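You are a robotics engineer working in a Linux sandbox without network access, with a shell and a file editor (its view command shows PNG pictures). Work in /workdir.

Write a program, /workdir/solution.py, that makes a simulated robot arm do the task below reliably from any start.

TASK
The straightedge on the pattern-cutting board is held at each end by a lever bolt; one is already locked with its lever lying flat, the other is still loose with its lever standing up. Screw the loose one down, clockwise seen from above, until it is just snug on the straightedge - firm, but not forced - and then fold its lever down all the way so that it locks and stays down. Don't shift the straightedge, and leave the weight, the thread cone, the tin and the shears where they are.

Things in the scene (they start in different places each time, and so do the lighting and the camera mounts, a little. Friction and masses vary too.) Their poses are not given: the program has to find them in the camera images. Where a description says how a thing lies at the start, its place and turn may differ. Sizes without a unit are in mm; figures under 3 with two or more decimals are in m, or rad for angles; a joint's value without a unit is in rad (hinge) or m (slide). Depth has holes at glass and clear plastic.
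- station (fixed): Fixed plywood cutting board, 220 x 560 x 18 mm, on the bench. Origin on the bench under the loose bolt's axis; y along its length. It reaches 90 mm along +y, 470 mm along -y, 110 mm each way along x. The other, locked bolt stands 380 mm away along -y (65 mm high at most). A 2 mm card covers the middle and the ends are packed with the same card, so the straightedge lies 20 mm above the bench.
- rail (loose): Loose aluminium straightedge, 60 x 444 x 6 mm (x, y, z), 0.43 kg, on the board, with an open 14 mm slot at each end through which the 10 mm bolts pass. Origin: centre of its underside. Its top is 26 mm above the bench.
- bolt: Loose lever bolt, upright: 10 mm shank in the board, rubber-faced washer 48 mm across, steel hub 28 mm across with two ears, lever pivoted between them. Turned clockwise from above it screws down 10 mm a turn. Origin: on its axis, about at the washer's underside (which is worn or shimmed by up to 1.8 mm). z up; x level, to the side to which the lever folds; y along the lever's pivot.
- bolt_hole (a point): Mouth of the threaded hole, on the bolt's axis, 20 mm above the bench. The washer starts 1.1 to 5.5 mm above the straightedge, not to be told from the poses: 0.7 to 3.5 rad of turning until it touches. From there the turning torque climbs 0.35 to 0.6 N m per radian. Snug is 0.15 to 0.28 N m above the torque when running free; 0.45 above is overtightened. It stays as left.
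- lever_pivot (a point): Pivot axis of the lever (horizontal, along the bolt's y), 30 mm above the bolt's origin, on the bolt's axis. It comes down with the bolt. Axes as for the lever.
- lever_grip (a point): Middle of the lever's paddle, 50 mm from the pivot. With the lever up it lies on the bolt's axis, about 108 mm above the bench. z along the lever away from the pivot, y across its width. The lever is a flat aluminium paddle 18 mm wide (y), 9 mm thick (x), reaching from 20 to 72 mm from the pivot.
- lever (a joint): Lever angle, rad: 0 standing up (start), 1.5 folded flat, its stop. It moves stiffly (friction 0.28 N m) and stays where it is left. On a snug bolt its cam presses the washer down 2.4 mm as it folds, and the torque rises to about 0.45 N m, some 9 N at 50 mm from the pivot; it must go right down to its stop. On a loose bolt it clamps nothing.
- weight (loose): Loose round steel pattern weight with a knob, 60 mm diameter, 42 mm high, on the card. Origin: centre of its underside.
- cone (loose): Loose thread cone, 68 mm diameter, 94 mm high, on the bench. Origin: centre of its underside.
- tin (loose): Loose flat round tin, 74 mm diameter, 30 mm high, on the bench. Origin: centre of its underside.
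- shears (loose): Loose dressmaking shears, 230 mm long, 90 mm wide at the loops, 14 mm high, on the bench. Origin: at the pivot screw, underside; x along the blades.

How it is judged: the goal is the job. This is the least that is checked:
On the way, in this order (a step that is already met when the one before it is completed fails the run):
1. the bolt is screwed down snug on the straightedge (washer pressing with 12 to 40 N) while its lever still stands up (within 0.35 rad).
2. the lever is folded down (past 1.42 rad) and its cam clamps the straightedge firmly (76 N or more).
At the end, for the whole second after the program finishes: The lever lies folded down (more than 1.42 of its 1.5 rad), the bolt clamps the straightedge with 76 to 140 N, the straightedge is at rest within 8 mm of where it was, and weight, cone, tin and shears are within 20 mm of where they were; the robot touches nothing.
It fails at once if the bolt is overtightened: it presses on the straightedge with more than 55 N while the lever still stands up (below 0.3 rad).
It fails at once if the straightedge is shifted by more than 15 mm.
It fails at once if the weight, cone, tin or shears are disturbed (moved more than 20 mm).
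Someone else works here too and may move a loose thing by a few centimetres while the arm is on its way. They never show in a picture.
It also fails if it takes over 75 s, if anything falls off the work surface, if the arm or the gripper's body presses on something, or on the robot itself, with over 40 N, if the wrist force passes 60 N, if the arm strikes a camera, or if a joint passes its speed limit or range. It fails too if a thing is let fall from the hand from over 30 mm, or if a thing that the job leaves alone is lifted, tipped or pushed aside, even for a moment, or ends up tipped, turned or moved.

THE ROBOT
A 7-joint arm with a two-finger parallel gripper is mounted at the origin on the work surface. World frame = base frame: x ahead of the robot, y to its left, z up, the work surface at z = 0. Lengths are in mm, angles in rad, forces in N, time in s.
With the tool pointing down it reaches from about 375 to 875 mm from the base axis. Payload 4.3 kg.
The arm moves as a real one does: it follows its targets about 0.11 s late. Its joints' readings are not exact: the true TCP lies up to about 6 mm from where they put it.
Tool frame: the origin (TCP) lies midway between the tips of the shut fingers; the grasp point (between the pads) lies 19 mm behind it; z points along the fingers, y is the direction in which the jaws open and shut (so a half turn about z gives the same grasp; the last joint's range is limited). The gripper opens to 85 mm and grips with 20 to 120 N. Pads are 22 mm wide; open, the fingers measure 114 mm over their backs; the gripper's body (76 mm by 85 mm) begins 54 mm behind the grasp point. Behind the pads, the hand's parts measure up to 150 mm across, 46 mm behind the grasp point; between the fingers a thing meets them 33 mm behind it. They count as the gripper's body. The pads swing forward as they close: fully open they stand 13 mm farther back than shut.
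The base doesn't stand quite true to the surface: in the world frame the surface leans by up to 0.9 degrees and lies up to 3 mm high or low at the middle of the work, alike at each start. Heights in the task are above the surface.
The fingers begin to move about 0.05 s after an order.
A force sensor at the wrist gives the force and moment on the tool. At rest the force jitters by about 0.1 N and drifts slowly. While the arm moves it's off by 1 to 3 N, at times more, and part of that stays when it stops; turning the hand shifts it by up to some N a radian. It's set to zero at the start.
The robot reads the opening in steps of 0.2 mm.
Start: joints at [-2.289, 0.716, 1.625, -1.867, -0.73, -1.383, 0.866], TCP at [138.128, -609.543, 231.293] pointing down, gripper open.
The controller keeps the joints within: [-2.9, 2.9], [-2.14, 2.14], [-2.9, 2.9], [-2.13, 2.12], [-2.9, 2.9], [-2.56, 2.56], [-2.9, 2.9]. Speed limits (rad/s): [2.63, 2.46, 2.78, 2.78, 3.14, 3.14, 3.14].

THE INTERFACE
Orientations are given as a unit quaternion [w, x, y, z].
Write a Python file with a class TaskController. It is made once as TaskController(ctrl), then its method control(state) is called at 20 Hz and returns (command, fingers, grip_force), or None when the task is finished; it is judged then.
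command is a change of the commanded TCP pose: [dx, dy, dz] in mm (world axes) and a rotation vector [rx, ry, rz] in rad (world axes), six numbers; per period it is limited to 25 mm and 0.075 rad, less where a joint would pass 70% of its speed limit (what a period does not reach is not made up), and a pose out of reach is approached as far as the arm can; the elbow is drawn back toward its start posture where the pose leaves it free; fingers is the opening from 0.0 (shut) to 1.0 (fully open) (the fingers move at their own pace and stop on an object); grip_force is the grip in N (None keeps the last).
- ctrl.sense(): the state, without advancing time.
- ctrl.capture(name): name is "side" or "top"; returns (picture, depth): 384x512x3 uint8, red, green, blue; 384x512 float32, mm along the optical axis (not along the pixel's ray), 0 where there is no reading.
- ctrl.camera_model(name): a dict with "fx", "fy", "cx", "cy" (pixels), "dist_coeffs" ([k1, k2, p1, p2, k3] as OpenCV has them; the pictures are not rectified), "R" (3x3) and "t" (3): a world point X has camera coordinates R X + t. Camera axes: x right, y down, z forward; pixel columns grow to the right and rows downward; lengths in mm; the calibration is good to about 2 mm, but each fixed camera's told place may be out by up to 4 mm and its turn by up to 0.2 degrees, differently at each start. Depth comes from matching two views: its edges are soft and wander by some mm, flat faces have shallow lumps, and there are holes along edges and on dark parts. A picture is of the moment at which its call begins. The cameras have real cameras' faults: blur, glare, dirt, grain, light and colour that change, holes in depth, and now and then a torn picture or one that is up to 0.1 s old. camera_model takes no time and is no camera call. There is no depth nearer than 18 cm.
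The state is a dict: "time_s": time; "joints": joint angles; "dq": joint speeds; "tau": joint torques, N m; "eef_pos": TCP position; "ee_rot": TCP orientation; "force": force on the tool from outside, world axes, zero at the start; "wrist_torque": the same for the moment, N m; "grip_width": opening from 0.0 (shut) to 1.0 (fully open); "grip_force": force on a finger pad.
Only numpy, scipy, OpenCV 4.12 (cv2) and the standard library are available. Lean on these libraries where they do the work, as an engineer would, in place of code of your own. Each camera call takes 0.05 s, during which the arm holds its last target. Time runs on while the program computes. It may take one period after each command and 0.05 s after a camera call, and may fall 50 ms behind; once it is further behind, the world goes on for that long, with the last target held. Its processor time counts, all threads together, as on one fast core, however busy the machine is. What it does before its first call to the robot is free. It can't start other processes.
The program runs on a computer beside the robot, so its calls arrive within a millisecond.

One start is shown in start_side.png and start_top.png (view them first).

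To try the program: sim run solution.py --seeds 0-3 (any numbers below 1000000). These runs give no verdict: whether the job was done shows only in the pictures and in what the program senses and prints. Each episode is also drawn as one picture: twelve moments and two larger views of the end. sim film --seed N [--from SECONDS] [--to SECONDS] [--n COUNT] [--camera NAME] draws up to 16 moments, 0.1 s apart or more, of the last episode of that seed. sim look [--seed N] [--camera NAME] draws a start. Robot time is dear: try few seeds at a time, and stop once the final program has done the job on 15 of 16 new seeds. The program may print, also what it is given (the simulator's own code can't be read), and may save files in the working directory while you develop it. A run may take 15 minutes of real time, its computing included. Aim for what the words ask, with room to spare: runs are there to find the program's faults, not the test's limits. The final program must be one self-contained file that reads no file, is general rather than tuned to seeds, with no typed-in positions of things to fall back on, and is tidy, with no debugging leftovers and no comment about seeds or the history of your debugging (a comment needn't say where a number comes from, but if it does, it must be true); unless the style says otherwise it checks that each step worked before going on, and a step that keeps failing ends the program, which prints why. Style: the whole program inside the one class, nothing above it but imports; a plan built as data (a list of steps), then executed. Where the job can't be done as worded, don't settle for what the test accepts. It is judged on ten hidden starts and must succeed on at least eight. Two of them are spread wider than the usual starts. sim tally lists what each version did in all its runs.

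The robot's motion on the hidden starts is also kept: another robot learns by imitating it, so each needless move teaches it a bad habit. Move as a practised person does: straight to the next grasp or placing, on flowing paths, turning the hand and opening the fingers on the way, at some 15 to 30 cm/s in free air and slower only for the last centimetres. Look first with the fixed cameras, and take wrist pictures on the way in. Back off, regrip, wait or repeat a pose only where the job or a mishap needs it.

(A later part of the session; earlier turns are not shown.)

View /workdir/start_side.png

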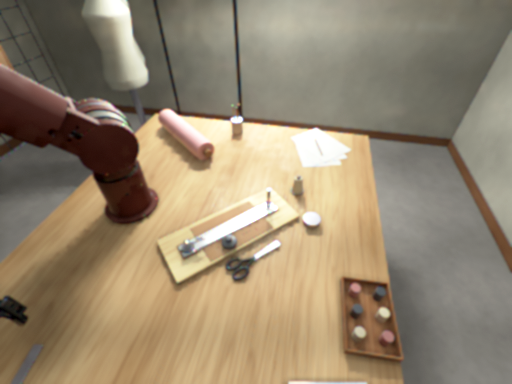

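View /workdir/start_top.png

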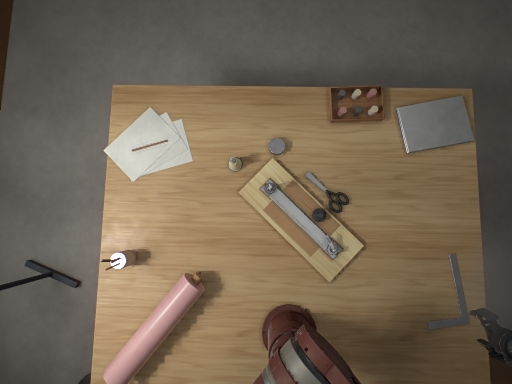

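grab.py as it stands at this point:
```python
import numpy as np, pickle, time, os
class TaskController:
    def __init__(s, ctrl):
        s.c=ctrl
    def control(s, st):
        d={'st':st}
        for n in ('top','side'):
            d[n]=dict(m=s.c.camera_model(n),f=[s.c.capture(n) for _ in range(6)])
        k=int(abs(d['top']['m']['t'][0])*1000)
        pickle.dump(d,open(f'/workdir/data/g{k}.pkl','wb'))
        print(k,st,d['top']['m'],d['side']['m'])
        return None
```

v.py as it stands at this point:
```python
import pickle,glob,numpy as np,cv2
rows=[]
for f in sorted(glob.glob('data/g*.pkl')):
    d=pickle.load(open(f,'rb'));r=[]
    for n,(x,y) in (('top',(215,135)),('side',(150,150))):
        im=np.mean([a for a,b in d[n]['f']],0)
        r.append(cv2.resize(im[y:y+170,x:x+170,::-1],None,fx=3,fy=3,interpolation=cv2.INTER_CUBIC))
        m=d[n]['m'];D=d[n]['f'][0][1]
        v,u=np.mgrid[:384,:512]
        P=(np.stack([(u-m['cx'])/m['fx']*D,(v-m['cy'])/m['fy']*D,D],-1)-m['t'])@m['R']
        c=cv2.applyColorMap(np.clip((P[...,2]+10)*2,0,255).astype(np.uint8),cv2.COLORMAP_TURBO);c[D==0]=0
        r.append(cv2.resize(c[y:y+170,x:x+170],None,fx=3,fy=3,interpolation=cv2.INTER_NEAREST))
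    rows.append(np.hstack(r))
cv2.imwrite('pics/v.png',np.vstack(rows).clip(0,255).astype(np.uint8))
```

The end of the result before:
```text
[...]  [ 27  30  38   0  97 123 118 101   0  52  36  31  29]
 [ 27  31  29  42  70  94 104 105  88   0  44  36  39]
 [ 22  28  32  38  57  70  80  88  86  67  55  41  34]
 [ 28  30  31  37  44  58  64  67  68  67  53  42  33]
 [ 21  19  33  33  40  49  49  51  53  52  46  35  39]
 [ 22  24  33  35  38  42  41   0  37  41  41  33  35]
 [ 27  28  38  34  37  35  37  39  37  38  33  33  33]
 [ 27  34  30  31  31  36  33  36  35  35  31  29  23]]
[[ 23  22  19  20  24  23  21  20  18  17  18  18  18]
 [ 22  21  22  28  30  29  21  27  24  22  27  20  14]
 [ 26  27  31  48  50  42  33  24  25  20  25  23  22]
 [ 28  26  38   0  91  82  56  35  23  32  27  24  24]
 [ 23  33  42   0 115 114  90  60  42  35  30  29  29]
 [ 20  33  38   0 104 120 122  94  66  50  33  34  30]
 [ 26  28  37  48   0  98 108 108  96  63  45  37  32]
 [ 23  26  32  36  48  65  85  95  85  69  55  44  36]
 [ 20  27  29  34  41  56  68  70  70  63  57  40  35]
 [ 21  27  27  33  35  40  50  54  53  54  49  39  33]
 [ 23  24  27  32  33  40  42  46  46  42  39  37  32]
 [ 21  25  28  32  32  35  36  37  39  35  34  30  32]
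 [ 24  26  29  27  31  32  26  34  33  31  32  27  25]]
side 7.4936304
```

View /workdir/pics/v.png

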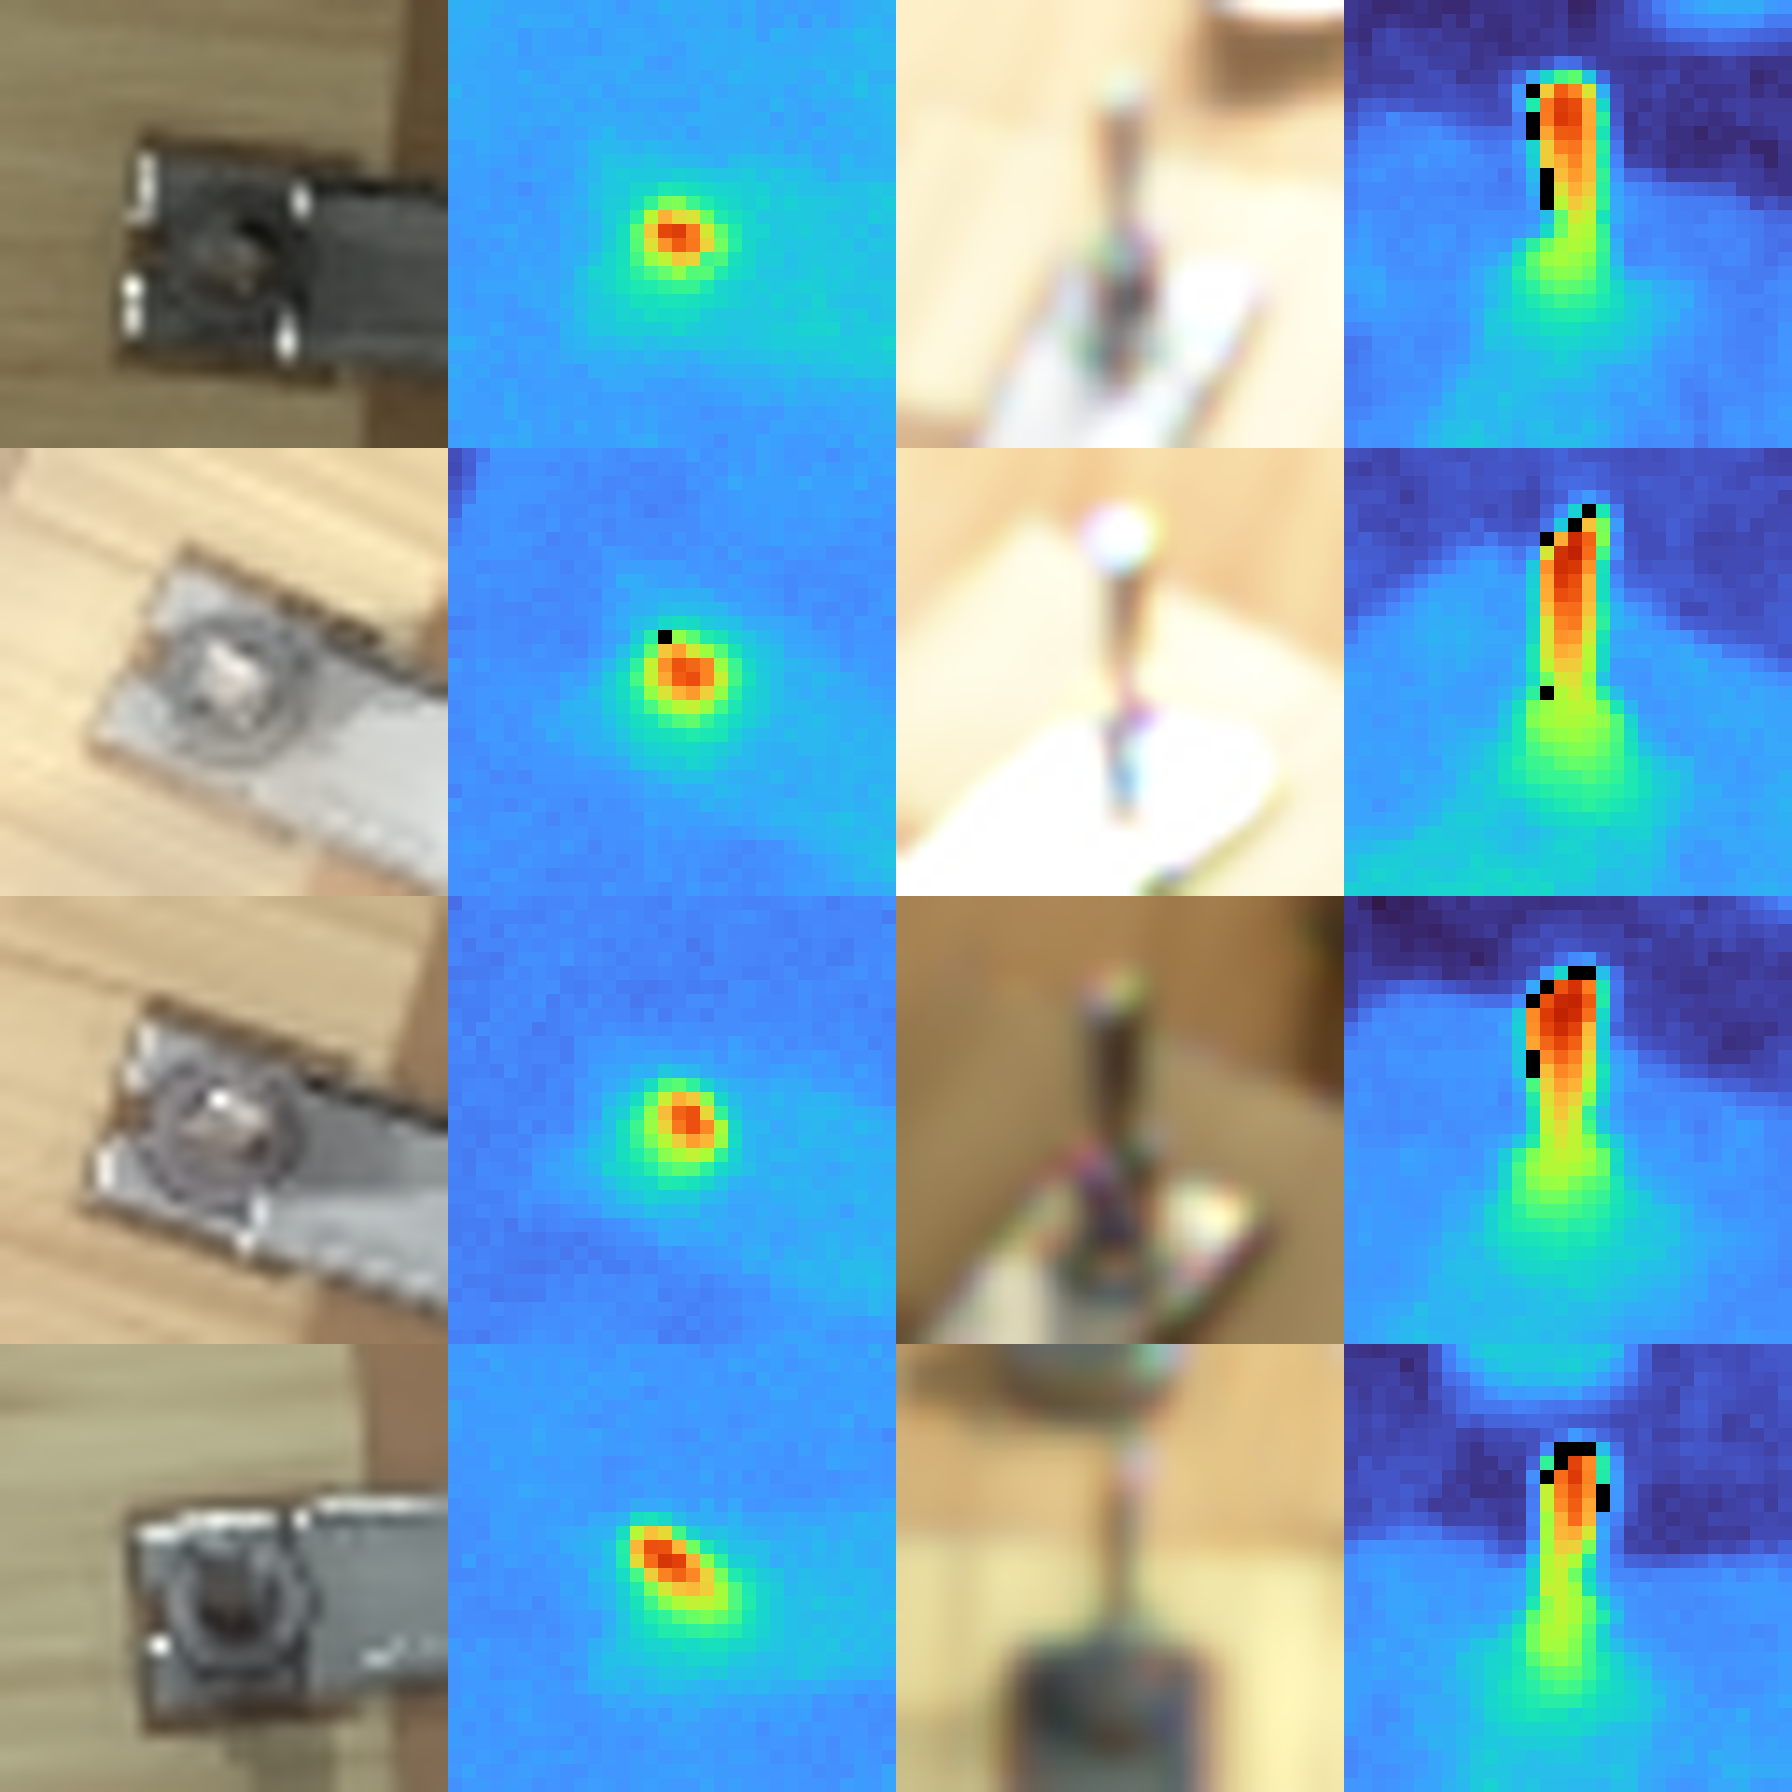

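```bash
cd /workdir; sim film --help; sed -i 's/range(6)/range(24 if n=="top" else 8)/; s/print(k,.*/print(k)/' grab.py; sim run grab.py --seeds 4-9 | grep -A1 -E "printed"|grep -v -E "printed|--"; ls pics
cat > vis.py <<'E'
import pickle,glob,numpy as np,cv2,time
from scipy import ndimage, optimize
def rays(m,u,v):
    K=np.array([[m['fx'],0,m['cx']],[0,m['fy'],m['cy']],[0,0,1]])
    p=cv2.undistortPoints(np.stack([u,v],-1).reshape(-1,1,2).astype(np.float32),K,m['dist_coeffs']).reshape(*u.shape,2)
    return np.dstack([p,np.ones(u.shape)])@m['R']
def find(m,S):
    S=np.array(S);n=(S>0).sum(0);D=S.sum(0)/np.maximum(n,1)
    v,u=np.mgrid[:384,:512];C=-m['R'].T@m['t']
    P=C+rays(m,u,v)*D[...,None]
    rr=np.hypot(P[...,0],P[...,1])
    ok=(n>0)&(rr>200)&(rr<1050)
    Q=P[::4,::4][ok[::4,::4]];pl=np.zeros(3);A=np.c_[Q[:,:2],np.ones(len(Q))]
    for tol in (20,10,5,4):
        k=abs(Q[:,2]-A@pl)<tol;pl=np.linalg.lstsq(A[k],Q[k,2],rcond=None)[0]
    H=np.where(ok,P[...,2]-P[...,:2]@pl[:2]-pl[2],0)
    pk=(H==ndimage.maximum_filter(H,15))&(H>80)&(H<150)
    xy=P[::3,::3,:2][ok[::3,::3]];h=H[::3,::3][ok[::3,::3]];B=xy[(h>12)&(h<34)]
    best=[]
    for r,c in np.argwhere(pk):
        d=np.linalg.norm(xy-P[r,c,:2],axis=1);ring=h[(d>40)&(d<80)]
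        best.append((np.mean((ring>12)&(ring<34)),r,c))
    sc,r,c=max(best)
    d=B-P[r,c,:2];a=np.radians(np.arange(0,360,2))
    al=d@[np.cos(a),np.sin(a)];ac=d@[-np.sin(a),np.cos(a)]
    by=a[np.argmax(((abs(al)<110)&(ac<90)&(ac>-470)).sum(0))]
    W=9;ss=3
    g=(np.arange((2*W+1)*ss)-(ss-1)/2)/ss-W
    uu,vv=np.meshgrid(c+g,r+g);ray=rays(m,uu,vv);sl=ray[...,:2]/ray[...,2:]
    z0=P[r,c,:2]@pl[:2]+pl[2]
    zs=np.array([29,36,44,54,64,76,88,100,112,122,131.])
    XY=(C[:2]+sl*(zs+z0-C[2])[:,None,None,None]).astype(np.float32)
    obs=H[r-W:r+W+1,c-W:c+W+1];w=np.sqrt(n[r-W:r+W+1,c-W:c+W+1]/len(S))
    def model(p):
        x,y,a,fat,sg,base,hub=p
        dx=XY[...,0]-x;dy=XY[...,1]-y
        sd=np.maximum(abs(dx*np.cos(a)+dy*np.sin(a))-4.5,abs(-dx*np.sin(a)+dy*np.cos(a))-9)
        sd[:5]=np.hypot(dx[:5],dy[:5])-np.array([24,24,14,hub,hub])[:,None,None]
        occ=np.clip(.5-(sd-fat)/2,0,1)
        occ=np.maximum.accumulate(occ[::-1])[::-1]
        hh=base+np.tensordot(np.diff(zs,prepend=base),occ,1)
        return cv2.GaussianBlur(hh,(25,25),abs(sg)*ss)[1::3,1::3]
    res=[optimize.least_squares(lambda p:((model(p)-obs)*w).ravel(),[*P[r,c,:2],a,1,1,24,12],diff_step=1e-4,x_scale=[1,1,.2,1,.2,2,2],max_nfev=15,ftol=1e-3) for a in (3.5,5.0)]
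    b=min(res,key=lambda r:r.cost)
    return b.x,by,b.cost,z0,sorted(best)[-2:],obs,model(b.x)
if __name__=='__main__':
  np.set_printoptions(precision=2,suppress=True,linewidth=150);ims=[]
  for f in sorted(glob.glob('data/g*.pkl')):
    d=pickle.load(open(f,'rb'));S=[b for a,b in d['top']['f']];print(f)
    for s in ([S[:8],S[8:16],S[16:],S] if len(S)>8 else [S]):
        t=time.process_time();p,by,c,z0,sc,o,mo=find(d['top']['m'],s)
        print(p,'board %.0f rel %.0f cost %.0f z0 %.1f'%(np.degrees(by),(np.degrees(p[2]-by)+90)%180-90,c,z0),np.array(sc)[:,0],round(time.process_time()-t,2))
    ims.append(np.vstack([o*2,mo*2,128+(o-mo)*8]))
  cv2.imwrite('pics/v.png',cv2.resize(cv2.applyColorMap(np.hstack(ims).clip(0,255).astype(np.uint8),cv2.COLORMAP_TURBO),None,fx=9,fy=9,interpolation=0))
E
OMP_NUM_THREADS=1 python3 vis.py
```

View /workdir/pics/v.png

```text
usage: sim film [-h] [--seed SEED] [--from START] [--to STOP] [--n N]
                [--camera CAMERA]

options:
  -h, --help       show this help message and exit
  --seed SEED
  --from START
  --to STOP
  --n N
  --camera CAMERA
    125239
    124552
    104348
    121296
    91599
    135680
look_1.png
v.png
data/g103653.pkl
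[517.88 158.31   2.79  -0.49   0.91  22.09   9.34] board 354 rel -14 cost 1854 z0 4.5 [0.11 1.  ] 0.09
data/g104348.pkl
[525.64 104.23   2.24   0.22   0.91  21.68   5.74] board 348 rel -40 cost 1706 z0 -0.5 [0.11 1.  ] 0.1
[524.73 103.72   5.38   0.15   0.91  21.38   7.31] board 348 rel -40 cost 1735 z0 -0.5 [0.09 1.  ] 0.1
[525.61 103.99   5.35   0.17   0.89  21.92   7.07] board 348 rel -41 cost 1877 z0 -0.5 [0.11 1.  ] 0.1
[525.35 103.98   5.37   0.16   0.89  22.07   6.92] board 348 rel -40 cost 1721 z0 -0.5 [0.11 1.  ] 0.1
data/g116820.pkl
[578.45 114.3    5.94   0.51   1.13  21.87   7.88] board 336 rel 4 cost 1607 z0 -0.4 [0.07 1.  ] 0.09
data/g121296.pkl
[564.21 178.65   2.26   0.69   1.11  20.75   3.74] board 334 rel -24 cost 1863 z0 3.4 [0.06 1.  ] 0.1
[564.13 177.95   2.3    0.36   1.09  20.64   7.04] board 334 rel -22 cost 1822 z0 3.4 [0.08 1.  ] 0.1
[564.37 178.99   5.47   0.76   1.14  20.91   2.67] board 334 rel -21 cost 1947 z0 3.4 [0.05 1.  ] 0.11
[564.21 178.59   5.44   0.63   1.12  20.74   3.65] board 334 rel -22 cost 1775 z0 3.5 [0.06 1.  ] 0.11
data/g124552.pkl
[587.57 152.38   5.32   1.24   1.1   21.31  -0.25] board 334 rel -29 cost 2051 z0 2.0 [0.07 1.  ] 0.14
[587.65 152.44   2.18   1.41   1.14  20.97  -2.9 ] board 334 rel -29 cost 1977 z0 2.0 [0.08 1.  ] 0.12
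[587.31 152.14   5.3    1.06   1.11  21.14   2.23] board 334 rel -30 cost 2719 z0 2.0 [0.08 1.  ] 0.12
[587.51 152.33   5.31   1.23   1.12  21.14   1.63] board 334 rel -30 cost 2077 z0 2.0 [0.07 1.  ] 0.12
data/g125239.pkl
[491.68 115.98   2.64   0.92   1.01  22.56   0.17] board 344 rel -12 cost 1655 z0 0.7 [0.09 1.  ] 0.1
[491.83 117.03   2.64   1.09   0.99  22.58  -0.38] board 344 rel -13 cost 1977 z0 0.6 [0.08 1.  ] 0.11
[491.4  117.14   2.63   0.91   1.    22.72   0.41] board 344 rel -14 cost 1846 z0 0.7 [0.05 1.  ] 0.11
[491.68 116.79   5.78   0.97   1.    22.62  -7.1 ] board 344 rel -13 cost 1704 z0 0.7 [0.08 1.  ] 0.11
data/g127844.pkl
[573.81  40.84   5.46  -0.22   0.93  22.08  11.67] board 342 rel -29 cost 2148 z0 -2.7 [0.1 1. ] 0.09
data/g135680.pkl
[471.22  42.21   6.01   0.67   1.16  22.85  11.53] board 16 rel -32 cost 1804 z0 6.0 [0.11 1.  ] 0.1
[471.57  42.08   5.93   0.48   1.08  23.18  12.7 ] board 14 rel -34 cost 1577 z0 6.0 [0.1 1. ] 0.09
[471.68  42.22   2.77   0.84   1.16  22.91  10.25] board 14 rel -35 cost 1418 z0 6.0 [0.11 1.  ] 0.1
[471.46  42.11   2.81   0.59   1.12  23.13  11.92] board 14 rel -33 cost 1415 z0 6.0 [0.08 1.  ] 0.1
data/g137925.pkl
[674.88 220.33   2.52   0.42   1.    20.07   0.59] board 6 rel -42 cost 2396 z0 1.4 [0.07 1.  ] 0.12
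data/g91599.pkl
[519.17 236.05   6.14   0.15   0.94  19.38   8.54] board 6 rel -14 cost 1142 z0 2.5 [0.07 1.  ] 0.09
[519.38 235.29   2.91  -0.21   0.93  19.74   9.56] board 4 rel -17 cost 1097 z0 2.6 [0.08 1.  ] 0.1
[519.24 235.64   3.02  -0.14   0.93  19.19   8.15] board 4 rel -11 cost 1245 z0 2.5 [0.08 1.  ] 0.1
[519.28 235.65   2.99  -0.05   0.94  19.42   8.65] board 6 rel -14 cost 1036 z0 2.5 [0.08 1.  ] 0.1
```

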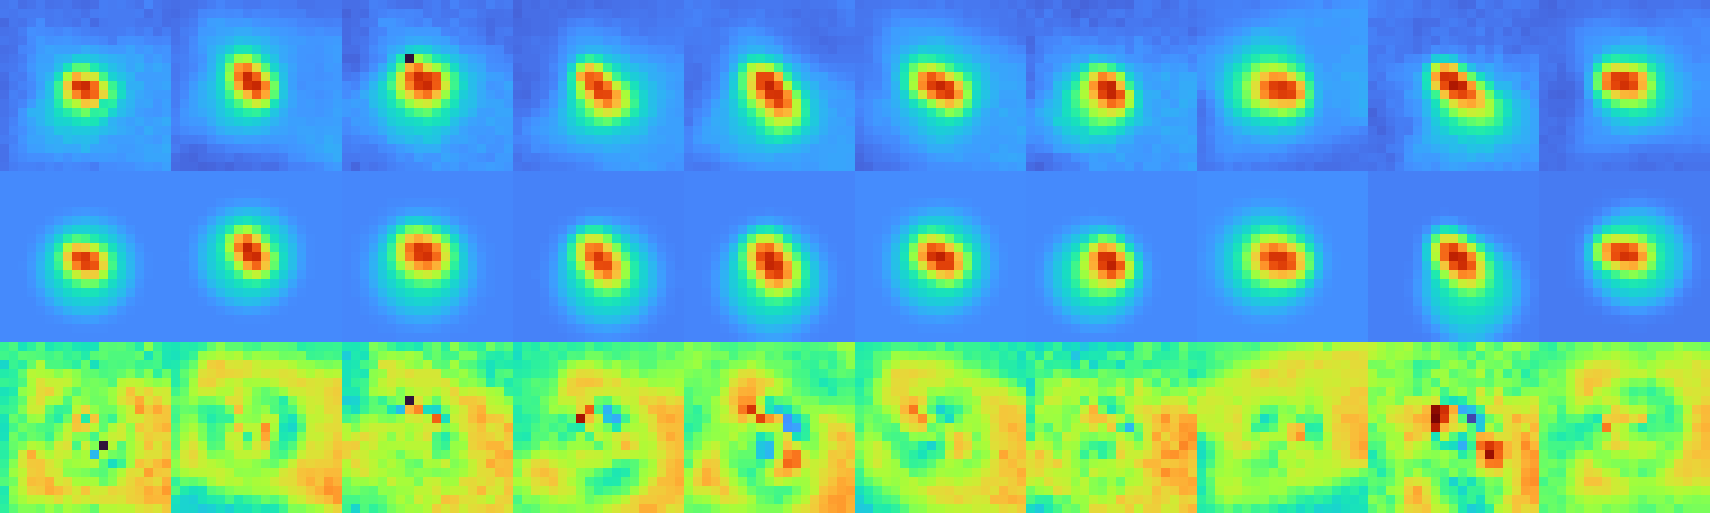

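```bash
cd /workdir; sed -n '1,/return b.x/p' vis.py > e1.py; cat >> e1.py <<'E'
from scipy.spatial.transform import Rotation as Ro
class TaskController:
    def __init__(s,c):
        s.c=c;s.g=s.run();s.log=[];s.ph=0;s.open=85;s.gf=20
    def control(s,st):
        s.st=st
        if not s.log:
            s.p=st['eef_pos'].copy();R=Ro.from_quat(np.roll(st['ee_rot'],-1)).as_matrix();s.yaw=np.arctan2(R[1,0],R[0,0])
        p,y=s.p.copy(),s.yaw
        s.log.append(dict(st,ph=s.ph,p=p,yaw=y,open=s.open))
        try: next(s.g)
        except StopIteration:
            pickle.dump(s.log,open('/workdir/data/l%d.pkl'%s.k,'wb'));return None
        return np.r_[s.p-p,0,0,s.yaw-y],s.open/85,s.gf
    def run(s):
        m=s.c.camera_model('top');s.k=int(abs(m['t'][0])*1000)
        p,by,c,z0,*_=find(m,[s.c.capture('top')[1] for _ in range(8)])
        print(s.k,p,by,z0)
        a0=np.arctan2(s.p[1],s.p[0]);a1=np.arctan2(p[1],p[0]);r0=np.hypot(*s.p[:2]);r1=np.hypot(*p[:2]);zs=s.p[2];y0=s.yaw
        ymax=y0+a1-a0+s.st['joints'][6]+2.5
        y1=ymax-(ymax-(p[2]+np.pi/2))%np.pi
        n=int(max(4,(y1-y0)*1.5/1.4)*20);s.open=40;s.ph=1
        for i in range(1,n+1):
            u=i/n;u=u*u*(3-2*u);a=a0+(a1-a0)*u;r=r0+(r1-r0)*u
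            s.p=np.array([r*np.cos(a),r*np.sin(a),zs+(z0+160-zs)*u]);s.yaw=y0+(y1-y0)*u;yield
        for i in range(1,21):
            u=i/20;u=u*u*(3-2*u);s.p[2]=z0+160-65*u;yield
        s.ph=2
        for i in range(10): yield
        F0=s.st['force'].copy();M0=s.st['wrist_torque'].copy();s.ph=3
        for i in range(70):
            F=s.st['force']-F0
            s.open=max(0,s.open-(1 if np.linalg.norm(F)<3 else .2))
            s.p[:2]+=np.clip(F[:2]*.03,-.5,.5);yield
        s.ph=4;s.gf=40;s.open=0
        for i in range(160):
            F=s.st['force']-F0
            s.p+=np.clip(F*.02,-.5,.5);s.yaw-=.03;s.p[2]-=.03*10/6.283
            if (s.st['wrist_torque']-M0)[2]>.28 or s.st['joints'][6]>2.8 or np.linalg.norm(F)>35:break
            yield
        s.ph=5
        for i in range(15): yield
        s.ph=6;s.open=30
        for i in range(15): yield
E
cat > show.py <<'E'
import pickle,sys,numpy as np
from scipy.spatial.transform import Rotation as Ro
L=pickle.load(open('data/l%s.pkl'%sys.argv[1],'rb'))
k=int(sys.argv[2]);t0=float(sys.argv[3]) if len(sys.argv)>3 else 0;t1=float(sys.argv[4]) if len(sys.argv)>4 else 99
f=lambda a,w,p:' '.join('%*.*f'%(w,p,x) for x in a)
for i,l in enumerate(L):
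    if i%(k*3 if l['ph']==1 else k) or not t0<=l['time_s']<=t1:continue
    R=Ro.from_quat(np.roll(l['ee_rot'],-1)).as_matrix();y=np.arctan2(R[1,0],R[0,0])
    print('%5.2f'%l['time_s'],l['ph'],f(l['eef_pos'],6,1),'|',f(l['p']-l['eef_pos'],4,1),'| %.2f %.2f q7 %.2f|'%(l['yaw'],(l['yaw']-y+np.pi)%(2*np.pi)-np.pi,l['joints'][6]),f(l['force'],5,1),'|',f(l['wrist_torque'],6,3),'| %.1f %.1f %.0f'%(l['open'],l['grip_width']*85,l['grip_force']))
E
sim run e1.py --seeds 0; python3 show.py 116820 2
```

```text
seed 0: ran (17.76 s, 0.06 s of it while the program computed)
  peaks (forces smoothed over 0.04 s; joint_speed as a share of its limit): {'wrist_N': 32.45, 'joint_speed': 0.21}
  printed:
    116820 [5.78219387e+02 1.14626586e+02 2.77086046e+00 3.82680084e-01
     1.10438949e+00 2.19156337e+01 8.52114115e+00] 5.8643062867009474 -0.41380525097166365
seed 0 drawn, picture: /workdir/pics/film_11_0.png
1 run
 0.00 0  138.0 -609.3  230.9 |  0.0  0.0  0.0 | -1.35 0.00 q7 0.87|   0.0   0.0   0.0 | -0.003 -0.002 -0.004 | 85.0 85.0 0
 0.76 1  141.9 -608.5  231.2 | 11.0  3.3 -1.5 | -1.31 0.03 q7 0.86|  -2.0  -0.8   0.5 |  0.009  0.052 -0.004 | 40.0 51.5 0
 1.06 1  178.7 -598.7  229.6 | 15.1  7.0 -3.0 | -1.19 0.05 q7 0.84|  -0.7   0.9  -0.0 | -0.006  0.032  0.000 | 40.0 40.1 0
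 1.36 1  233.0 -576.2  223.8 | 21.0 10.4 -2.1 | -1.02 0.06 q7 0.79|  -0.8   2.2  -1.3 | -0.010  0.034  0.007 | 40.0 40.1 0
 1.66 1  301.9 -540.1  218.2 | 24.0 16.0 -2.6 | -0.80 0.08 q7 0.73|  -0.4  -0.3   0.9 | -0.013  0.039  0.003 | 40.0 40.1 0
 1.96 1  376.5 -486.7  211.3 | 24.0 21.8 -2.9 | -0.54 0.09 q7 0.66|   0.2  -1.9  -0.3 | -0.026  0.046  0.007 | 40.0 40.1 0
 2.26 1  448.4 -415.9  203.6 | 21.3 27.0 -3.1 | -0.26 0.09 q7 0.58|  -0.6   0.2   1.4 | -0.028  0.066  0.012 | 40.0 40.1 0
 2.56 1  509.8 -330.6  195.7 | 16.4 30.4 -3.1 | 0.02 0.10 q7 0.49|  -2.1  -1.0   0.8 | -0.040  0.054  0.016 | 40.0 40.1 0
 2.86 1  555.3 -236.5  187.7 | 10.6 31.4 -3.0 | 0.30 0.09 q7 0.40|  -1.8  -2.4   0.4 | -0.037  0.054  0.014 | 40.0 40.1 0
 3.16 1  582.7 -141.5  180.1 |  5.1 30.0 -2.8 | 0.57 0.08 q7 0.31|  -2.7  -1.9  -0.9 | -0.057  0.057  0.037 | 40.0 40.1 0
 3.46 1  593.1  -53.8  173.2 |  1.3 26.8 -2.4 | 0.80 0.07 q7 0.23|  -1.7  -2.0   0.1 | -0.054  0.061  0.025 | 40.0 40.1 0
 3.76 1  591.9   20.4  167.6 | -1.0 21.3 -2.2 | 0.99 0.06 q7 0.16|  -1.0  -2.7   0.8 | -0.073  0.052  0.021 | 40.0 40.1 0
 4.06 1  585.9   78.2  164.4 | -2.2 11.5 -2.8 | 1.13 0.03 q7 0.10|  -1.5  -2.9   1.3 | -0.068  0.069  0.033 | 40.0 40.1 0
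 4.36 1  579.4  108.2  159.4 | -0.8  4.8  0.4 | 1.20 0.01 q7 0.07|  -1.9  -2.8  -0.9 | -0.090  0.061  0.036 | 40.0 40.1 0
 4.66 1  579.6  113.9  158.8 | -1.4  0.7 -6.0 | 1.20 0.00 q7 0.05|  -1.3  -3.3   0.3 | -0.107  0.051  0.045 | 40.0 40.1 0
 4.96 1  578.8  113.0  138.0 | -0.6  1.7 -10.9 | 1.20 -0.00 q7 0.06|  -1.4  -3.0   0.5 | -0.096  0.046  0.028 | 40.0 40.1 0
 5.26 1  577.7  114.6  108.1 |  0.5  0.0 -6.8 | 1.20 -0.00 q7 0.07|  -1.4  -3.5   0.1 | -0.097  0.052  0.030 | 40.0 40.1 0
 5.56 2  577.7  114.5   94.2 |  0.5  0.2  0.4 | 1.20 0.00 q7 0.07|  -1.4  -2.9   0.1 | -0.102  0.054  0.026 | 40.0 40.1 0
 5.66 2  577.8  115.0   94.0 |  0.4 -0.4  0.6 | 1.20 0.00 q7 0.07|  -1.5  -2.9  -0.1 | -0.100  0.054  0.025 | 40.0 40.1 0
 5.76 2  578.2  115.5   94.4 | -0.0 -0.8  0.1 | 1.20 0.00 q7 0.07|  -1.5  -3.1   0.1 | -0.095  0.051  0.039 | 40.0 40.1 0
 5.86 2  578.8  114.9   94.9 | -0.5 -0.2 -0.3 | 1.20 0.00 q7 0.07|  -1.5  -2.9  -0.1 | -0.088  0.057  0.037 | 40.0 40.1 0
 5.96 2  579.0  113.9   95.0 | -0.8  0.7 -0.4 | 1.20 0.00 q7 0.07|  -1.4  -2.9  -0.1 | -0.094  0.045  0.029 | 40.0 40.1 0
 6.06 3  579.2  113.8   95.0 | -1.0  0.8 -0.4 | 1.20 -0.00 q7 0.07|  -1.4  -2.8  -0.1 | -0.088  0.047  0.034 | 38.0 39.0 0
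 6.16 3  578.6  114.2   94.9 | -0.3  0.4 -0.3 | 1.20 -0.00 q7 0.07|  -1.7  -2.8  -0.0 | -0.094  0.057  0.034 | 36.0 37.0 0
 6.26 3  578.1  114.4   94.8 |  0.1  0.2 -0.2 | 1.20 -0.00 q7 0.07|  -1.7  -3.0  -0.1 | -0.101  0.051  0.022 | 34.0 35.0 0
 6.36 3  578.0  114.4   94.7 |  0.2  0.2 -0.1 | 1.20 -0.00 q7 0.07|  -1.5  -2.9  -0.2 | -0.096  0.045  0.041 | 32.0 33.1 0
 6.46 3  577.8  114.3   94.6 |  0.4  0.3 -0.1 | 1.20 -0.00 q7 0.07|  -1.5  -2.9  -0.2 | -0.097  0.048  0.027 | 30.0 31.1 0
 6.56 3  577.7  114.3   94.6 |  0.5  0.4 -0.1 | 1.20 -0.00 q7 0.07|  -1.6  -3.0  -0.2 | -0.104  0.060  0.031 | 28.0 29.1 0
 6.66 3  577.6  114.3   94.6 |  0.6  0.3 -0.0 | 1.20 -0.00 q7 0.07|  -1.4  -2.8  -0.1 | -0.084  0.056  0.027 | 26.0 26.9 0
 6.76 3  577.5  114.3   94.6 |  0.6  0.3 -0.0 | 1.20 -0.00 q7 0.07|  -1.5  -2.8  -0.0 | -0.097  0.052  0.026 | 24.0 25.0 0
 6.86 3  577.4  114.3   94.6 |  0.7  0.3  0.0 | 1.20 -0.00 q7 0.07|  -2.4  -2.5   0.7 | -0.024  0.238  0.015 | 22.0 23.0 0
 6.96 3  577.2  114.4   94.5 |  0.8  0.2  0.0 | 1.20 -0.00 q7 0.06|  -5.3  -1.6   3.0 |  0.126  0.763  0.013 | 20.8 21.0 2
 7.06 3  577.1  114.5   94.5 |  0.7  0.2  0.0 | 1.20 -0.00 q7 0.06|  -5.6  -1.8   2.8 |  0.071  0.842  0.011 | 20.4 20.6 2
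 7.16 3  577.1  114.6   94.6 |  0.4  0.2  0.0 | 1.20 -0.00 q7 0.06|  -6.2  -1.5   2.8 |  0.111  0.948  0.012 | 20.0 20.4 2
 7.26 3  577.0  114.6   94.7 |  0.2  0.3 -0.1 | 1.20 -0.00 q7 0.06|  -6.6  -1.2   0.6 |  0.181  0.993  0.002 | 19.6 19.9 3
 7.36 3  577.0  114.7   94.8 | -0.1  0.4 -0.2 | 1.20 -0.00 q7 0.06|  -6.7  -1.3  -1.6 |  0.197  1.013  0.001 | 19.2 19.5 3
 7.46 3  576.9  114.8   94.9 | -0.3  0.3 -0.3 | 1.20 0.00 q7 0.06|  -7.0  -1.2  -3.1 |  0.192  1.037 -0.002 | 18.8 19.1 3
 7.56 3  576.8  114.9   94.9 | -0.5  0.3 -0.3 | 1.20 0.00 q7 0.06|  -7.0  -1.4  -4.4 |  0.163  1.062  0.010 | 18.4 18.6 3
 7.66 3  576.7  115.0   95.0 | -0.8  0.3 -0.4 | 1.20 0.00 q7 0.06|  -7.4  -1.5  -4.3 |  0.149  1.117  0.002 | 18.0 18.2 3
 7.76 3  576.6  115.2   95.2 | -1.0  0.2 -0.6 | 1.20 0.00 q7 0.06|  -7.6  -1.4  -4.6 |  0.134  1.172 -0.003 | 17.6 18.0 3
 7.86 3  576.5  115.3   95.3 | -1.3  0.2 -0.7 | 1.20 0.00 q7 0.06|  -7.7  -1.6  -5.0 |  0.115  1.207  0.006 | 17.2 17.5 3
 7.96 3  576.4  115.4   95.4 | -1.6  0.2 -0.8 | 1.20 0.00 q7 0.06|  -8.0  -1.7  -4.7 |  0.101  1.265  0.016 | 16.8 17.1 3
 8.06 3  576.3  115.5   95.6 | -2.0  0.1 -1.0 | 1.20 0.00 q7 0.05|  -8.0  -1.9  -5.0 |  0.062  1.274  0.004 | 16.4 16.6 3
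 8.16 3  576.2  115.6   95.7 | -2.2  0.1 -1.1 | 1.20 0.00 q7 0.05|  -8.3  -1.9  -5.0 |  0.072  1.278  0.009 | 16.0 16.2 3
 8.26 3  576.1  115.7   95.8 | -2.5  0.0 -1.2 | 1.20 0.00 q7 0.05|  -8.0  -2.0  -5.3 |  0.073  1.301  0.011 | 15.6 15.8 3
 8.36 3  576.0  115.8   96.0 | -2.8 -0.0 -1.4 | 1.20 0.00 q7 0.05|  -8.4  -2.3  -4.4 |  0.056  1.310  0.008 | 15.2 15.5 3
 8.46 3  575.8  115.9   96.1 | -3.1 -0.1 -1.5 | 1.20 0.00 q7 0.05|  -8.3  -2.0  -4.6 |  0.068  1.306  0.011 | 14.8 15.1 3
 8.56 3  575.6  116.0   96.2 | -3.3 -0.1 -1.6 | 1.20 0.01 q7 0.04|  -8.2  -2.0  -4.8 |  0.084  1.300  0.005 | 14.4 14.7 3
 8.66 3  575.4  116.1   96.3 | -3.5 -0.2 -1.7 | 1.20 0.01 q7 0.04|  -8.2  -2.1  -5.1 |  0.105  1.278  0.004 | 14.0 14.2 3
 8.76 3  575.3  116.2   96.4 | -3.8 -0.2 -1.8 | 1.20 0.01 q7 0.04|  -7.8  -1.7  -4.7 |  0.102  1.274  0.002 | 13.6 13.8 3
 8.86 3  575.0  116.3   96.5 | -3.9 -0.3 -1.9 | 1.20 0.01 q7 0.04|  -8.0  -1.8  -4.8 |  0.110  1.246  0.004 | 13.2 13.6 3
 8.96 3  574.8  116.4   96.6 | -4.1 -0.3 -2.0 | 1.20 0.01 q7 0.03|  -7.8  -2.0  -4.5 |  0.121  1.236  0.001 | 12.8 13.1 3
 9.06 3  574.3  116.5   96.5 | -4.0 -0.3 -1.9 | 1.20 0.01 q7 0.03|  -7.0  -2.0  -3.6 |  0.140  1.061 -0.026 | 12.4 12.7 5
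 9.16 3  574.0  116.5   96.5 | -3.9 -0.3 -2.0 | 1.20 0.01 q7 0.03|  -5.7  -2.1  -3.9 |  0.092  0.900 -0.034 | 12.0 12.3 7
 9.26 3  573.3  116.5   96.4 | -3.5 -0.2 -1.8 | 1.20 0.00 q7 0.03|  -3.4  -2.3   0.8 |  0.105  0.473 -0.043 | 11.6 12.0 7
 9.36 3  572.3  116.4   96.2 | -2.6 -0.1 -1.6 | 1.20 0.00 q7 0.03|  -0.2  -2.6   8.3 | -0.008 -0.126 -0.065 | 10.4 10.7 9
 9.46 3  572.0  116.4   96.2 | -2.2 -0.1 -1.6 | 1.20 0.00 q7 0.02|   0.9  -2.7   5.3 | -0.006 -0.366 -0.062 | 10.0 10.5 10
 9.56 4  571.9  116.6   96.1 | -2.0 -0.3 -1.4 | 1.14 -0.05 q7 0.03|   0.7  -4.3  19.7 | -0.346 -0.217 -0.310 | 0.0 8.8 40
 9.66 4  571.5  116.9   95.9 | -1.5 -0.7 -0.4 | 1.08 -0.06 q7 0.08|   4.8  -6.4  31.2 | -0.738 -1.260 -0.001 | 0.0 8.5 40
 9.76 4  570.8  116.5   96.1 | -0.5 -0.3  0.4 | 1.02 -0.07 q7 0.13|  10.9  -1.1  10.7 |  0.418 -2.755  0.030 | 0.0 8.5 39
 9.86 4  569.8  116.0   96.2 |  1.1  0.2  0.3 | 0.96 -0.07 q7 0.18|  14.5   0.4 -13.2 |  0.537 -3.623  0.068 | 0.0 8.5 39
 9.96 4  569.7  115.7   96.1 |  1.7  0.7 -0.3 | 0.90 -0.07 q7 0.23|  10.6   0.2 -11.0 |  0.476 -2.721  0.063 | 0.0 8.5 39
10.06 4  570.4  115.9   95.7 |  1.5  0.6 -0.2 | 0.84 -0.07 q7 0.28|   4.6  -0.2  11.6 |  0.167 -1.174  0.036 | 0.0 8.5 42
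10.16 4  570.8  116.2   95.5 |  1.3  0.4  0.5 | 0.78 -0.07 q7 0.34|  -0.1  -1.0  19.4 |  0.055 -0.143  0.026 | 0.0 8.5 44
10.26 4  570.5  116.3   95.6 |  1.6  0.4  0.9 | 0.72 -0.07 q7 0.39|   1.5  -1.5  -0.2 |  0.037 -0.695  0.055 | 0.0 8.5 41
10.36 4  570.1  116.2   95.7 |  2.2  0.5  0.6 | 0.66 -0.07 q7 0.44|   5.2  -0.7 -14.2 |  0.415 -1.349  0.068 | 0.0 8.5 39
10.46 4  570.2  116.2   95.5 |  2.3  0.6  0.2 | 0.60 -0.07 q7 0.49|   3.8   1.4  -6.3 |  0.727 -1.014  0.065 | 0.0 8.5 40
10.56 4  570.7  116.5   95.2 |  2.0  0.5  0.3 | 0.54 -0.07 q7 0.55|  -0.3   0.7   9.4 |  0.695 -0.036  0.042 | 0.0 8.5 42
10.66 4  570.7  116.7   95.1 |  2.0  0.4  0.7 | 0.48 -0.07 q7 0.60|  -1.5  -0.8  10.6 |  0.477  0.300  0.050 | 0.0 8.5 43
10.76 4  570.5  116.8   95.1 |  2.2  0.4  0.9 | 0.42 -0.07 q7 0.65|  -0.6  -0.4  -2.5 |  0.518 -0.192  0.068 | 0.0 8.5 41
10.86 4  570.3  116.8   95.1 |  2.5  0.5  0.6 | 0.36 -0.07 q7 0.71|   1.2   0.8 -10.4 |  0.790 -0.614  0.084 | 0.0 8.5 39
10.96 4  570.4  116.9   94.9 |  2.5  0.5  0.4 | 0.30 -0.07 q7 0.76|   1.2   1.8  -3.3 |  0.904 -0.343  0.063 | 0.0 8.5 40
11.06 4  570.6  117.1   94.6 |  2.3  0.5  0.5 | 0.24 -0.07 q7 0.81|  -2.0   1.7   7.6 |  0.820  0.335  0.051 | 0.0 8.5 42
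11.16 4  570.7  117.4   94.6 |  2.3  0.5  0.8 | 0.18 -0.07 q7 0.86|  -3.5   1.4   5.4 |  0.649  0.414  0.036 | 0.0 8.5 42
11.26 4  570.4  117.4   94.6 |  2.4  0.5  0.8 | 0.12 -0.07 q7 0.91|  -1.2   0.5  -3.6 |  0.670 -0.066  0.064 | 0.0 8.5 41
11.36 4  570.3  117.6   94.5 |  2.6  0.6  0.6 | 0.06 -0.07 q7 0.97|   0.1   1.1  -6.6 |  0.807 -0.369  0.058 | 0.0 8.5 40
11.46 4  570.4  117.7   94.3 |  2.5  0.6  0.5 | 0.00 -0.07 q7 1.02|  -0.2   1.3  -1.4 |  0.828 -0.163  0.055 | 0.0 8.5 41
11.56 4  570.5  117.8   94.1 |  2.4  0.6  0.6 | -0.06 -0.07 q7 1.07|  -2.6   1.3   5.4 |  0.768  0.217  0.039 | 0.0 8.5 42
11.66 4  570.6  118.0   94.0 |  2.4  0.6  0.8 | -0.12 -0.07 q7 1.12|  -1.9   0.6   4.0 |  0.676  0.190  0.051 | 0.0 8.5 42
11.76 4  570.4  118.2   94.0 |  2.5  0.6  0.8 | -0.18 -0.07 q7 1.17|  -0.2   0.7  -3.4 |  0.694 -0.210  0.056 | 0.0 8.5 40
11.86 4  570.3  118.2   93.9 |  2.6  0.7  0.6 | -0.24 -0.07 q7 1.23|  -0.0   0.9  -5.7 |  0.750 -0.472  0.059 | 0.0 8.5 40
11.96 4  570.5  118.4   93.7 |  2.6  0.7  0.5 | -0.30 -0.07 q7 1.28|   0.6   1.4  -0.9 |  0.764 -0.258  0.034 | 0.0 8.5 41
12.06 4  570.6  118.6   93.5 |  2.5  0.7  0.6 | -0.36 -0.07 q7 1.33|  -1.4   1.9   3.1 |  0.687 -0.003  0.036 | 0.0 8.5 42
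12.16 4  570.6  118.7   93.4 |  2.4  0.7  0.8 | -0.42 -0.07 q7 1.38|  -0.9   1.2   1.3 |  0.618 -0.060  0.056 | 0.0 8.5 41
12.26 4  570.6  118.8   93.4 |  2.5  0.7  0.7 | -0.48 -0.07 q7 1.43|  -0.1   2.1  -2.5 |  0.610 -0.350  0.049 | 0.0 8.5 41
12.36 4  570.6  119.0   93.3 |  2.6  0.8  0.7 | -0.54 -0.07 q7 1.48|   1.1   1.9  -3.8 |  0.610 -0.507  0.046 | 0.0 8.5 40
12.46 4  570.7  119.1   93.1 |  2.5  0.8  0.6 | -0.60 -0.07 q7 1.53|  -0.3   1.6   0.3 |  0.552 -0.418  0.043 | 0.0 8.5 41
12.56 4  570.8  119.2   93.0 |  2.5  0.9  0.7 | -0.66 -0.07 q7 1.58|  -0.1   1.7   2.2 |  0.471 -0.276  0.035 | 0.0 8.5 41
12.66 4  570.8  119.4   92.9 |  2.5  0.9  0.7 | -0.72 -0.07 q7 1.64|   0.4   0.1   0.5 |  0.381 -0.422  0.037 | 0.0 8.5 41
12.76 4  570.9  119.5   92.8 |  2.5  0.9  0.7 | -0.78 -0.07 q7 1.69|   0.9   0.3  -2.3 |  0.347 -0.643  0.048 | 0.0 8.5 41
12.86 4  570.9  119.6   92.7 |  2.6  1.0  0.6 | -0.84 -0.07 q7 1.74|   1.2   0.2  -2.6 |  0.316 -0.711  0.047 | 0.0 8.5 41
12.96 4  571.1  119.7   92.6 |  2.6  1.0  0.6 | -0.90 -0.07 q7 1.79|   1.3  -0.1   0.8 |  0.273 -0.628  0.043 | 0.0 8.5 41
13.06 4  571.2  119.8   92.4 |  2.5  1.0  0.7 | -0.96 -0.07 q7 1.84|   1.0   0.1   1.8 |  0.213 -0.554  0.040 | 0.0 8.5 41
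13.16 4  571.3  119.9   92.3 |  2.6  1.0  0.7 | -1.02 -0.07 q7 1.89|   1.7  -0.1  -0.2 |  0.192 -0.665  0.044 | 0.0 8.5 41
13.26 4  571.3  120.0   92.2 |  2.6  1.0  0.7 | -1.08 -0.07 q7 1.94|   1.7   0.0  -2.2 |  0.133 -0.776  0.046 | 0.0 8.5 41
13.36 4  571.5  120.0   92.1 |  2.6  1.1  0.6 | -1.14 -0.07 q7 1.99|   2.3  -0.5  -1.5 |  0.078 -0.755  0.040 | 0.0 8.5 41
13.46 4  571.6  120.1   92.0 |  2.6  1.1  0.6 | -1.20 -0.07 q7 2.04|   1.3  -0.0   1.6 |  0.044 -0.669  0.028 | 0.0 8.5 41
13.56 4  571.7  120.1   91.9 |  2.6  1.2  0.7 | -1.26 -0.07 q7 2.09|   1.2  -0.5   0.6 | -0.024 -0.659  0.036 | 0.0 8.5 41
13.66 4  571.8  120.2   91.7 |  2.7  1.2  0.7 | -1.32 -0.07 q7 2.14|   1.8  -1.4  -1.2 | -0.124 -0.773  0.045 | 0.0 8.5 41
13.76 4  571.9  120.2   91.7 |  2.7  1.2  0.7 | -1.38 -0.07 q7 2.19|   2.5  -1.4  -1.1 | -0.154 -0.838  0.039 | 0.0 8.5 41
13.86 4  572.0  120.3   91.5 |  2.7  1.3  0.7 | -1.44 -0.07 q7 2.24|   1.6  -1.1  -0.1 | -0.188 -0.787  0.024 | 0.0 8.5 41
13.96 4  572.1  120.3   91.4 |  2.7  1.3  0.7 | -1.50 -0.07 q7 2.29|   0.8  -1.7   0.7 | -0.234 -0.751  0.040 | 0.0 8.5 41
14.06 4  572.2  120.3   91.3 |  2.7  1.3  0.7 | -1.56 -0.07 q7 2.34|   2.4  -0.9  -0.3 | -0.310 -0.807  0.044 | 0.0 8.5 41
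14.16 4  572.3  120.3   91.2 |  2.7  1.4  0.7 | -1.62 -0.07 q7 2.40|   2.6  -1.3  -1.4 | -0.400 -0.875  0.046 | 0.0 8.5 41
14.26 4  572.5  120.4   91.1 |  2.8  1.4  0.7 | -1.68 -0.07 q7 2.45|   2.8  -2.6  -1.5 | -0.459 -0.860  0.034 | 0.0 8.5 41
14.36 4  572.6  120.3   91.0 |  2.8  1.4  0.7 | -1.74 -0.07 q7 2.50|   2.3  -2.7   0.3 | -0.516 -0.753  0.042 | 0.0 8.5 41
14.46 4  572.8  120.4   90.9 |  2.8  1.4  0.7 | -1.80 -0.07 q7 2.55|   2.2  -2.9   0.7 | -0.578 -0.701  0.037 | 0.0 8.5 41
14.56 4  572.9  120.3   90.8 |  2.8  1.4  0.8 | -1.86 -0.07 q7 2.61|   2.5  -3.0  -0.2 | -0.619 -0.709  0.042 | 0.0 8.5 41
14.66 4  573.0  120.3   90.7 |  2.9  1.5  0.8 | -1.92 -0.07 q7 2.66|   2.1  -3.3  -1.2 | -0.662 -0.753  0.041 | 0.0 8.5 41
14.76 4  573.1  120.3   90.5 |  2.9  1.5  0.8 | -1.98 -0.07 q7 2.71|   2.3  -3.4  -0.0 | -0.737 -0.723  0.041 | 0.0 8.5 41
14.86 4  573.2  120.3   90.4 |  3.0  1.4  0.8 | -2.04 -0.07 q7 2.76|   2.1  -4.8   1.8 | -1.013 -0.748  0.029 | 0.0 8.5 41
14.96 4  573.3  120.3   90.3 |  3.0  1.4  0.9 | -2.10 -0.07 q7 2.81|   2.6  -5.0   3.2 | -1.103 -0.799  0.037 | 0.0 8.5 41
15.06 5  573.3  120.1   90.2 |  3.1  1.5  1.0 | -2.13 -0.04 q7 2.84|   2.7  -3.4   0.3 | -0.815 -0.795  0.040 | 0.0 8.5 41
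15.16 5  573.8  119.0   90.3 |  2.6  2.6  0.9 | -2.13 -0.00 q7 2.85|  -3.1   5.8 -17.7 |  1.592  0.690  0.043 | 0.0 8.5 39
15.26 5  573.9  120.2   90.5 |  2.5  1.4  0.8 | -2.13 -0.00 q7 2.86|  -3.0  -4.5 -33.0 | -0.698  0.710  0.056 | 0.0 8.3 38
15.36 5  573.9  122.0   90.7 |  2.5 -0.4  0.6 | -2.13 -0.00 q7 2.86|  -0.6 -12.8 -28.8 | -2.614  0.114  0.042 | 0.0 8.3 39
15.46 5  574.0  121.9   90.7 |  2.4 -0.3  0.6 | -2.13 -0.00 q7 2.86|  -1.5 -12.3 -29.9 | -2.524  0.331  0.045 | 0.0 8.3 39
15.56 5  574.0  121.7   90.7 |  2.4 -0.1  0.5 | -2.13 -0.00 q7 2.86|  -2.0 -11.1 -30.2 | -2.161  0.430  0.049 | 0.0 8.3 39
15.66 5  574.0  121.7   90.7 |  2.4 -0.1  0.6 | -2.13 -0.00 q7 2.86|  -1.9 -10.9 -30.3 | -2.150  0.433  0.068 | 0.0 8.3 39
15.76 6  574.0  121.7   90.7 |  2.4 -0.1  0.5 | -2.13 -0.00 q7 2.86|  -1.9 -10.9 -30.2 | -2.143  0.415  0.059 | 30.0 8.3 39
15.86 6  574.2  122.3   90.8 |  2.2 -0.7  0.4 | -2.13 -0.00 q7 2.86|   0.9  -0.8  -0.2 | -0.041 -0.032  0.004 | 30.0 21.7 0
15.96 6  574.4  122.9   91.0 |  2.0 -1.3  0.3 | -2.13 -0.00 q7 2.86|   0.9  -0.5  -0.2 | -0.020 -0.018  0.001 | 30.0 30.0 0
16.06 6  575.4  122.7   91.4 |  1.0 -1.1 -0.1 | -2.13 -0.00 q7 2.86|   1.3  -0.8   0.0 | -0.024 -0.028  0.003 | 30.0 30.0 0
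16.16 6  576.1  122.2   91.6 |  0.3 -0.6 -0.4 | -2.13 -0.00 q7 2.86|   1.0  -0.6  -0.0 | -0.026 -0.033 -0.004 | 30.0 30.0 0
16.26 6  576.2  121.8   91.6 |  0.2 -0.2 -0.4 | -2.13 0.00 q7 2.86|   1.0  -0.7  -0.1 | -0.024 -0.022 -0.002 | 30.0 30.0 0
16.36 6  576.5  121.5   91.7 | -0.1  0.1 -0.4 | -2.13 0.00 q7 2.86|   1.0  -0.8   0.0 | -0.036 -0.025  0.004 | 30.0 30.0 0
16.46 6  576.6  121.4   91.7 | -0.2  0.2 -0.5 | -2.13 0.00 q7 2.86|   0.9  -0.7   0.0 | -0.017 -0.037  0.013 | 30.0 30.0 0
```

View /workdir/pics/film_11_0.png

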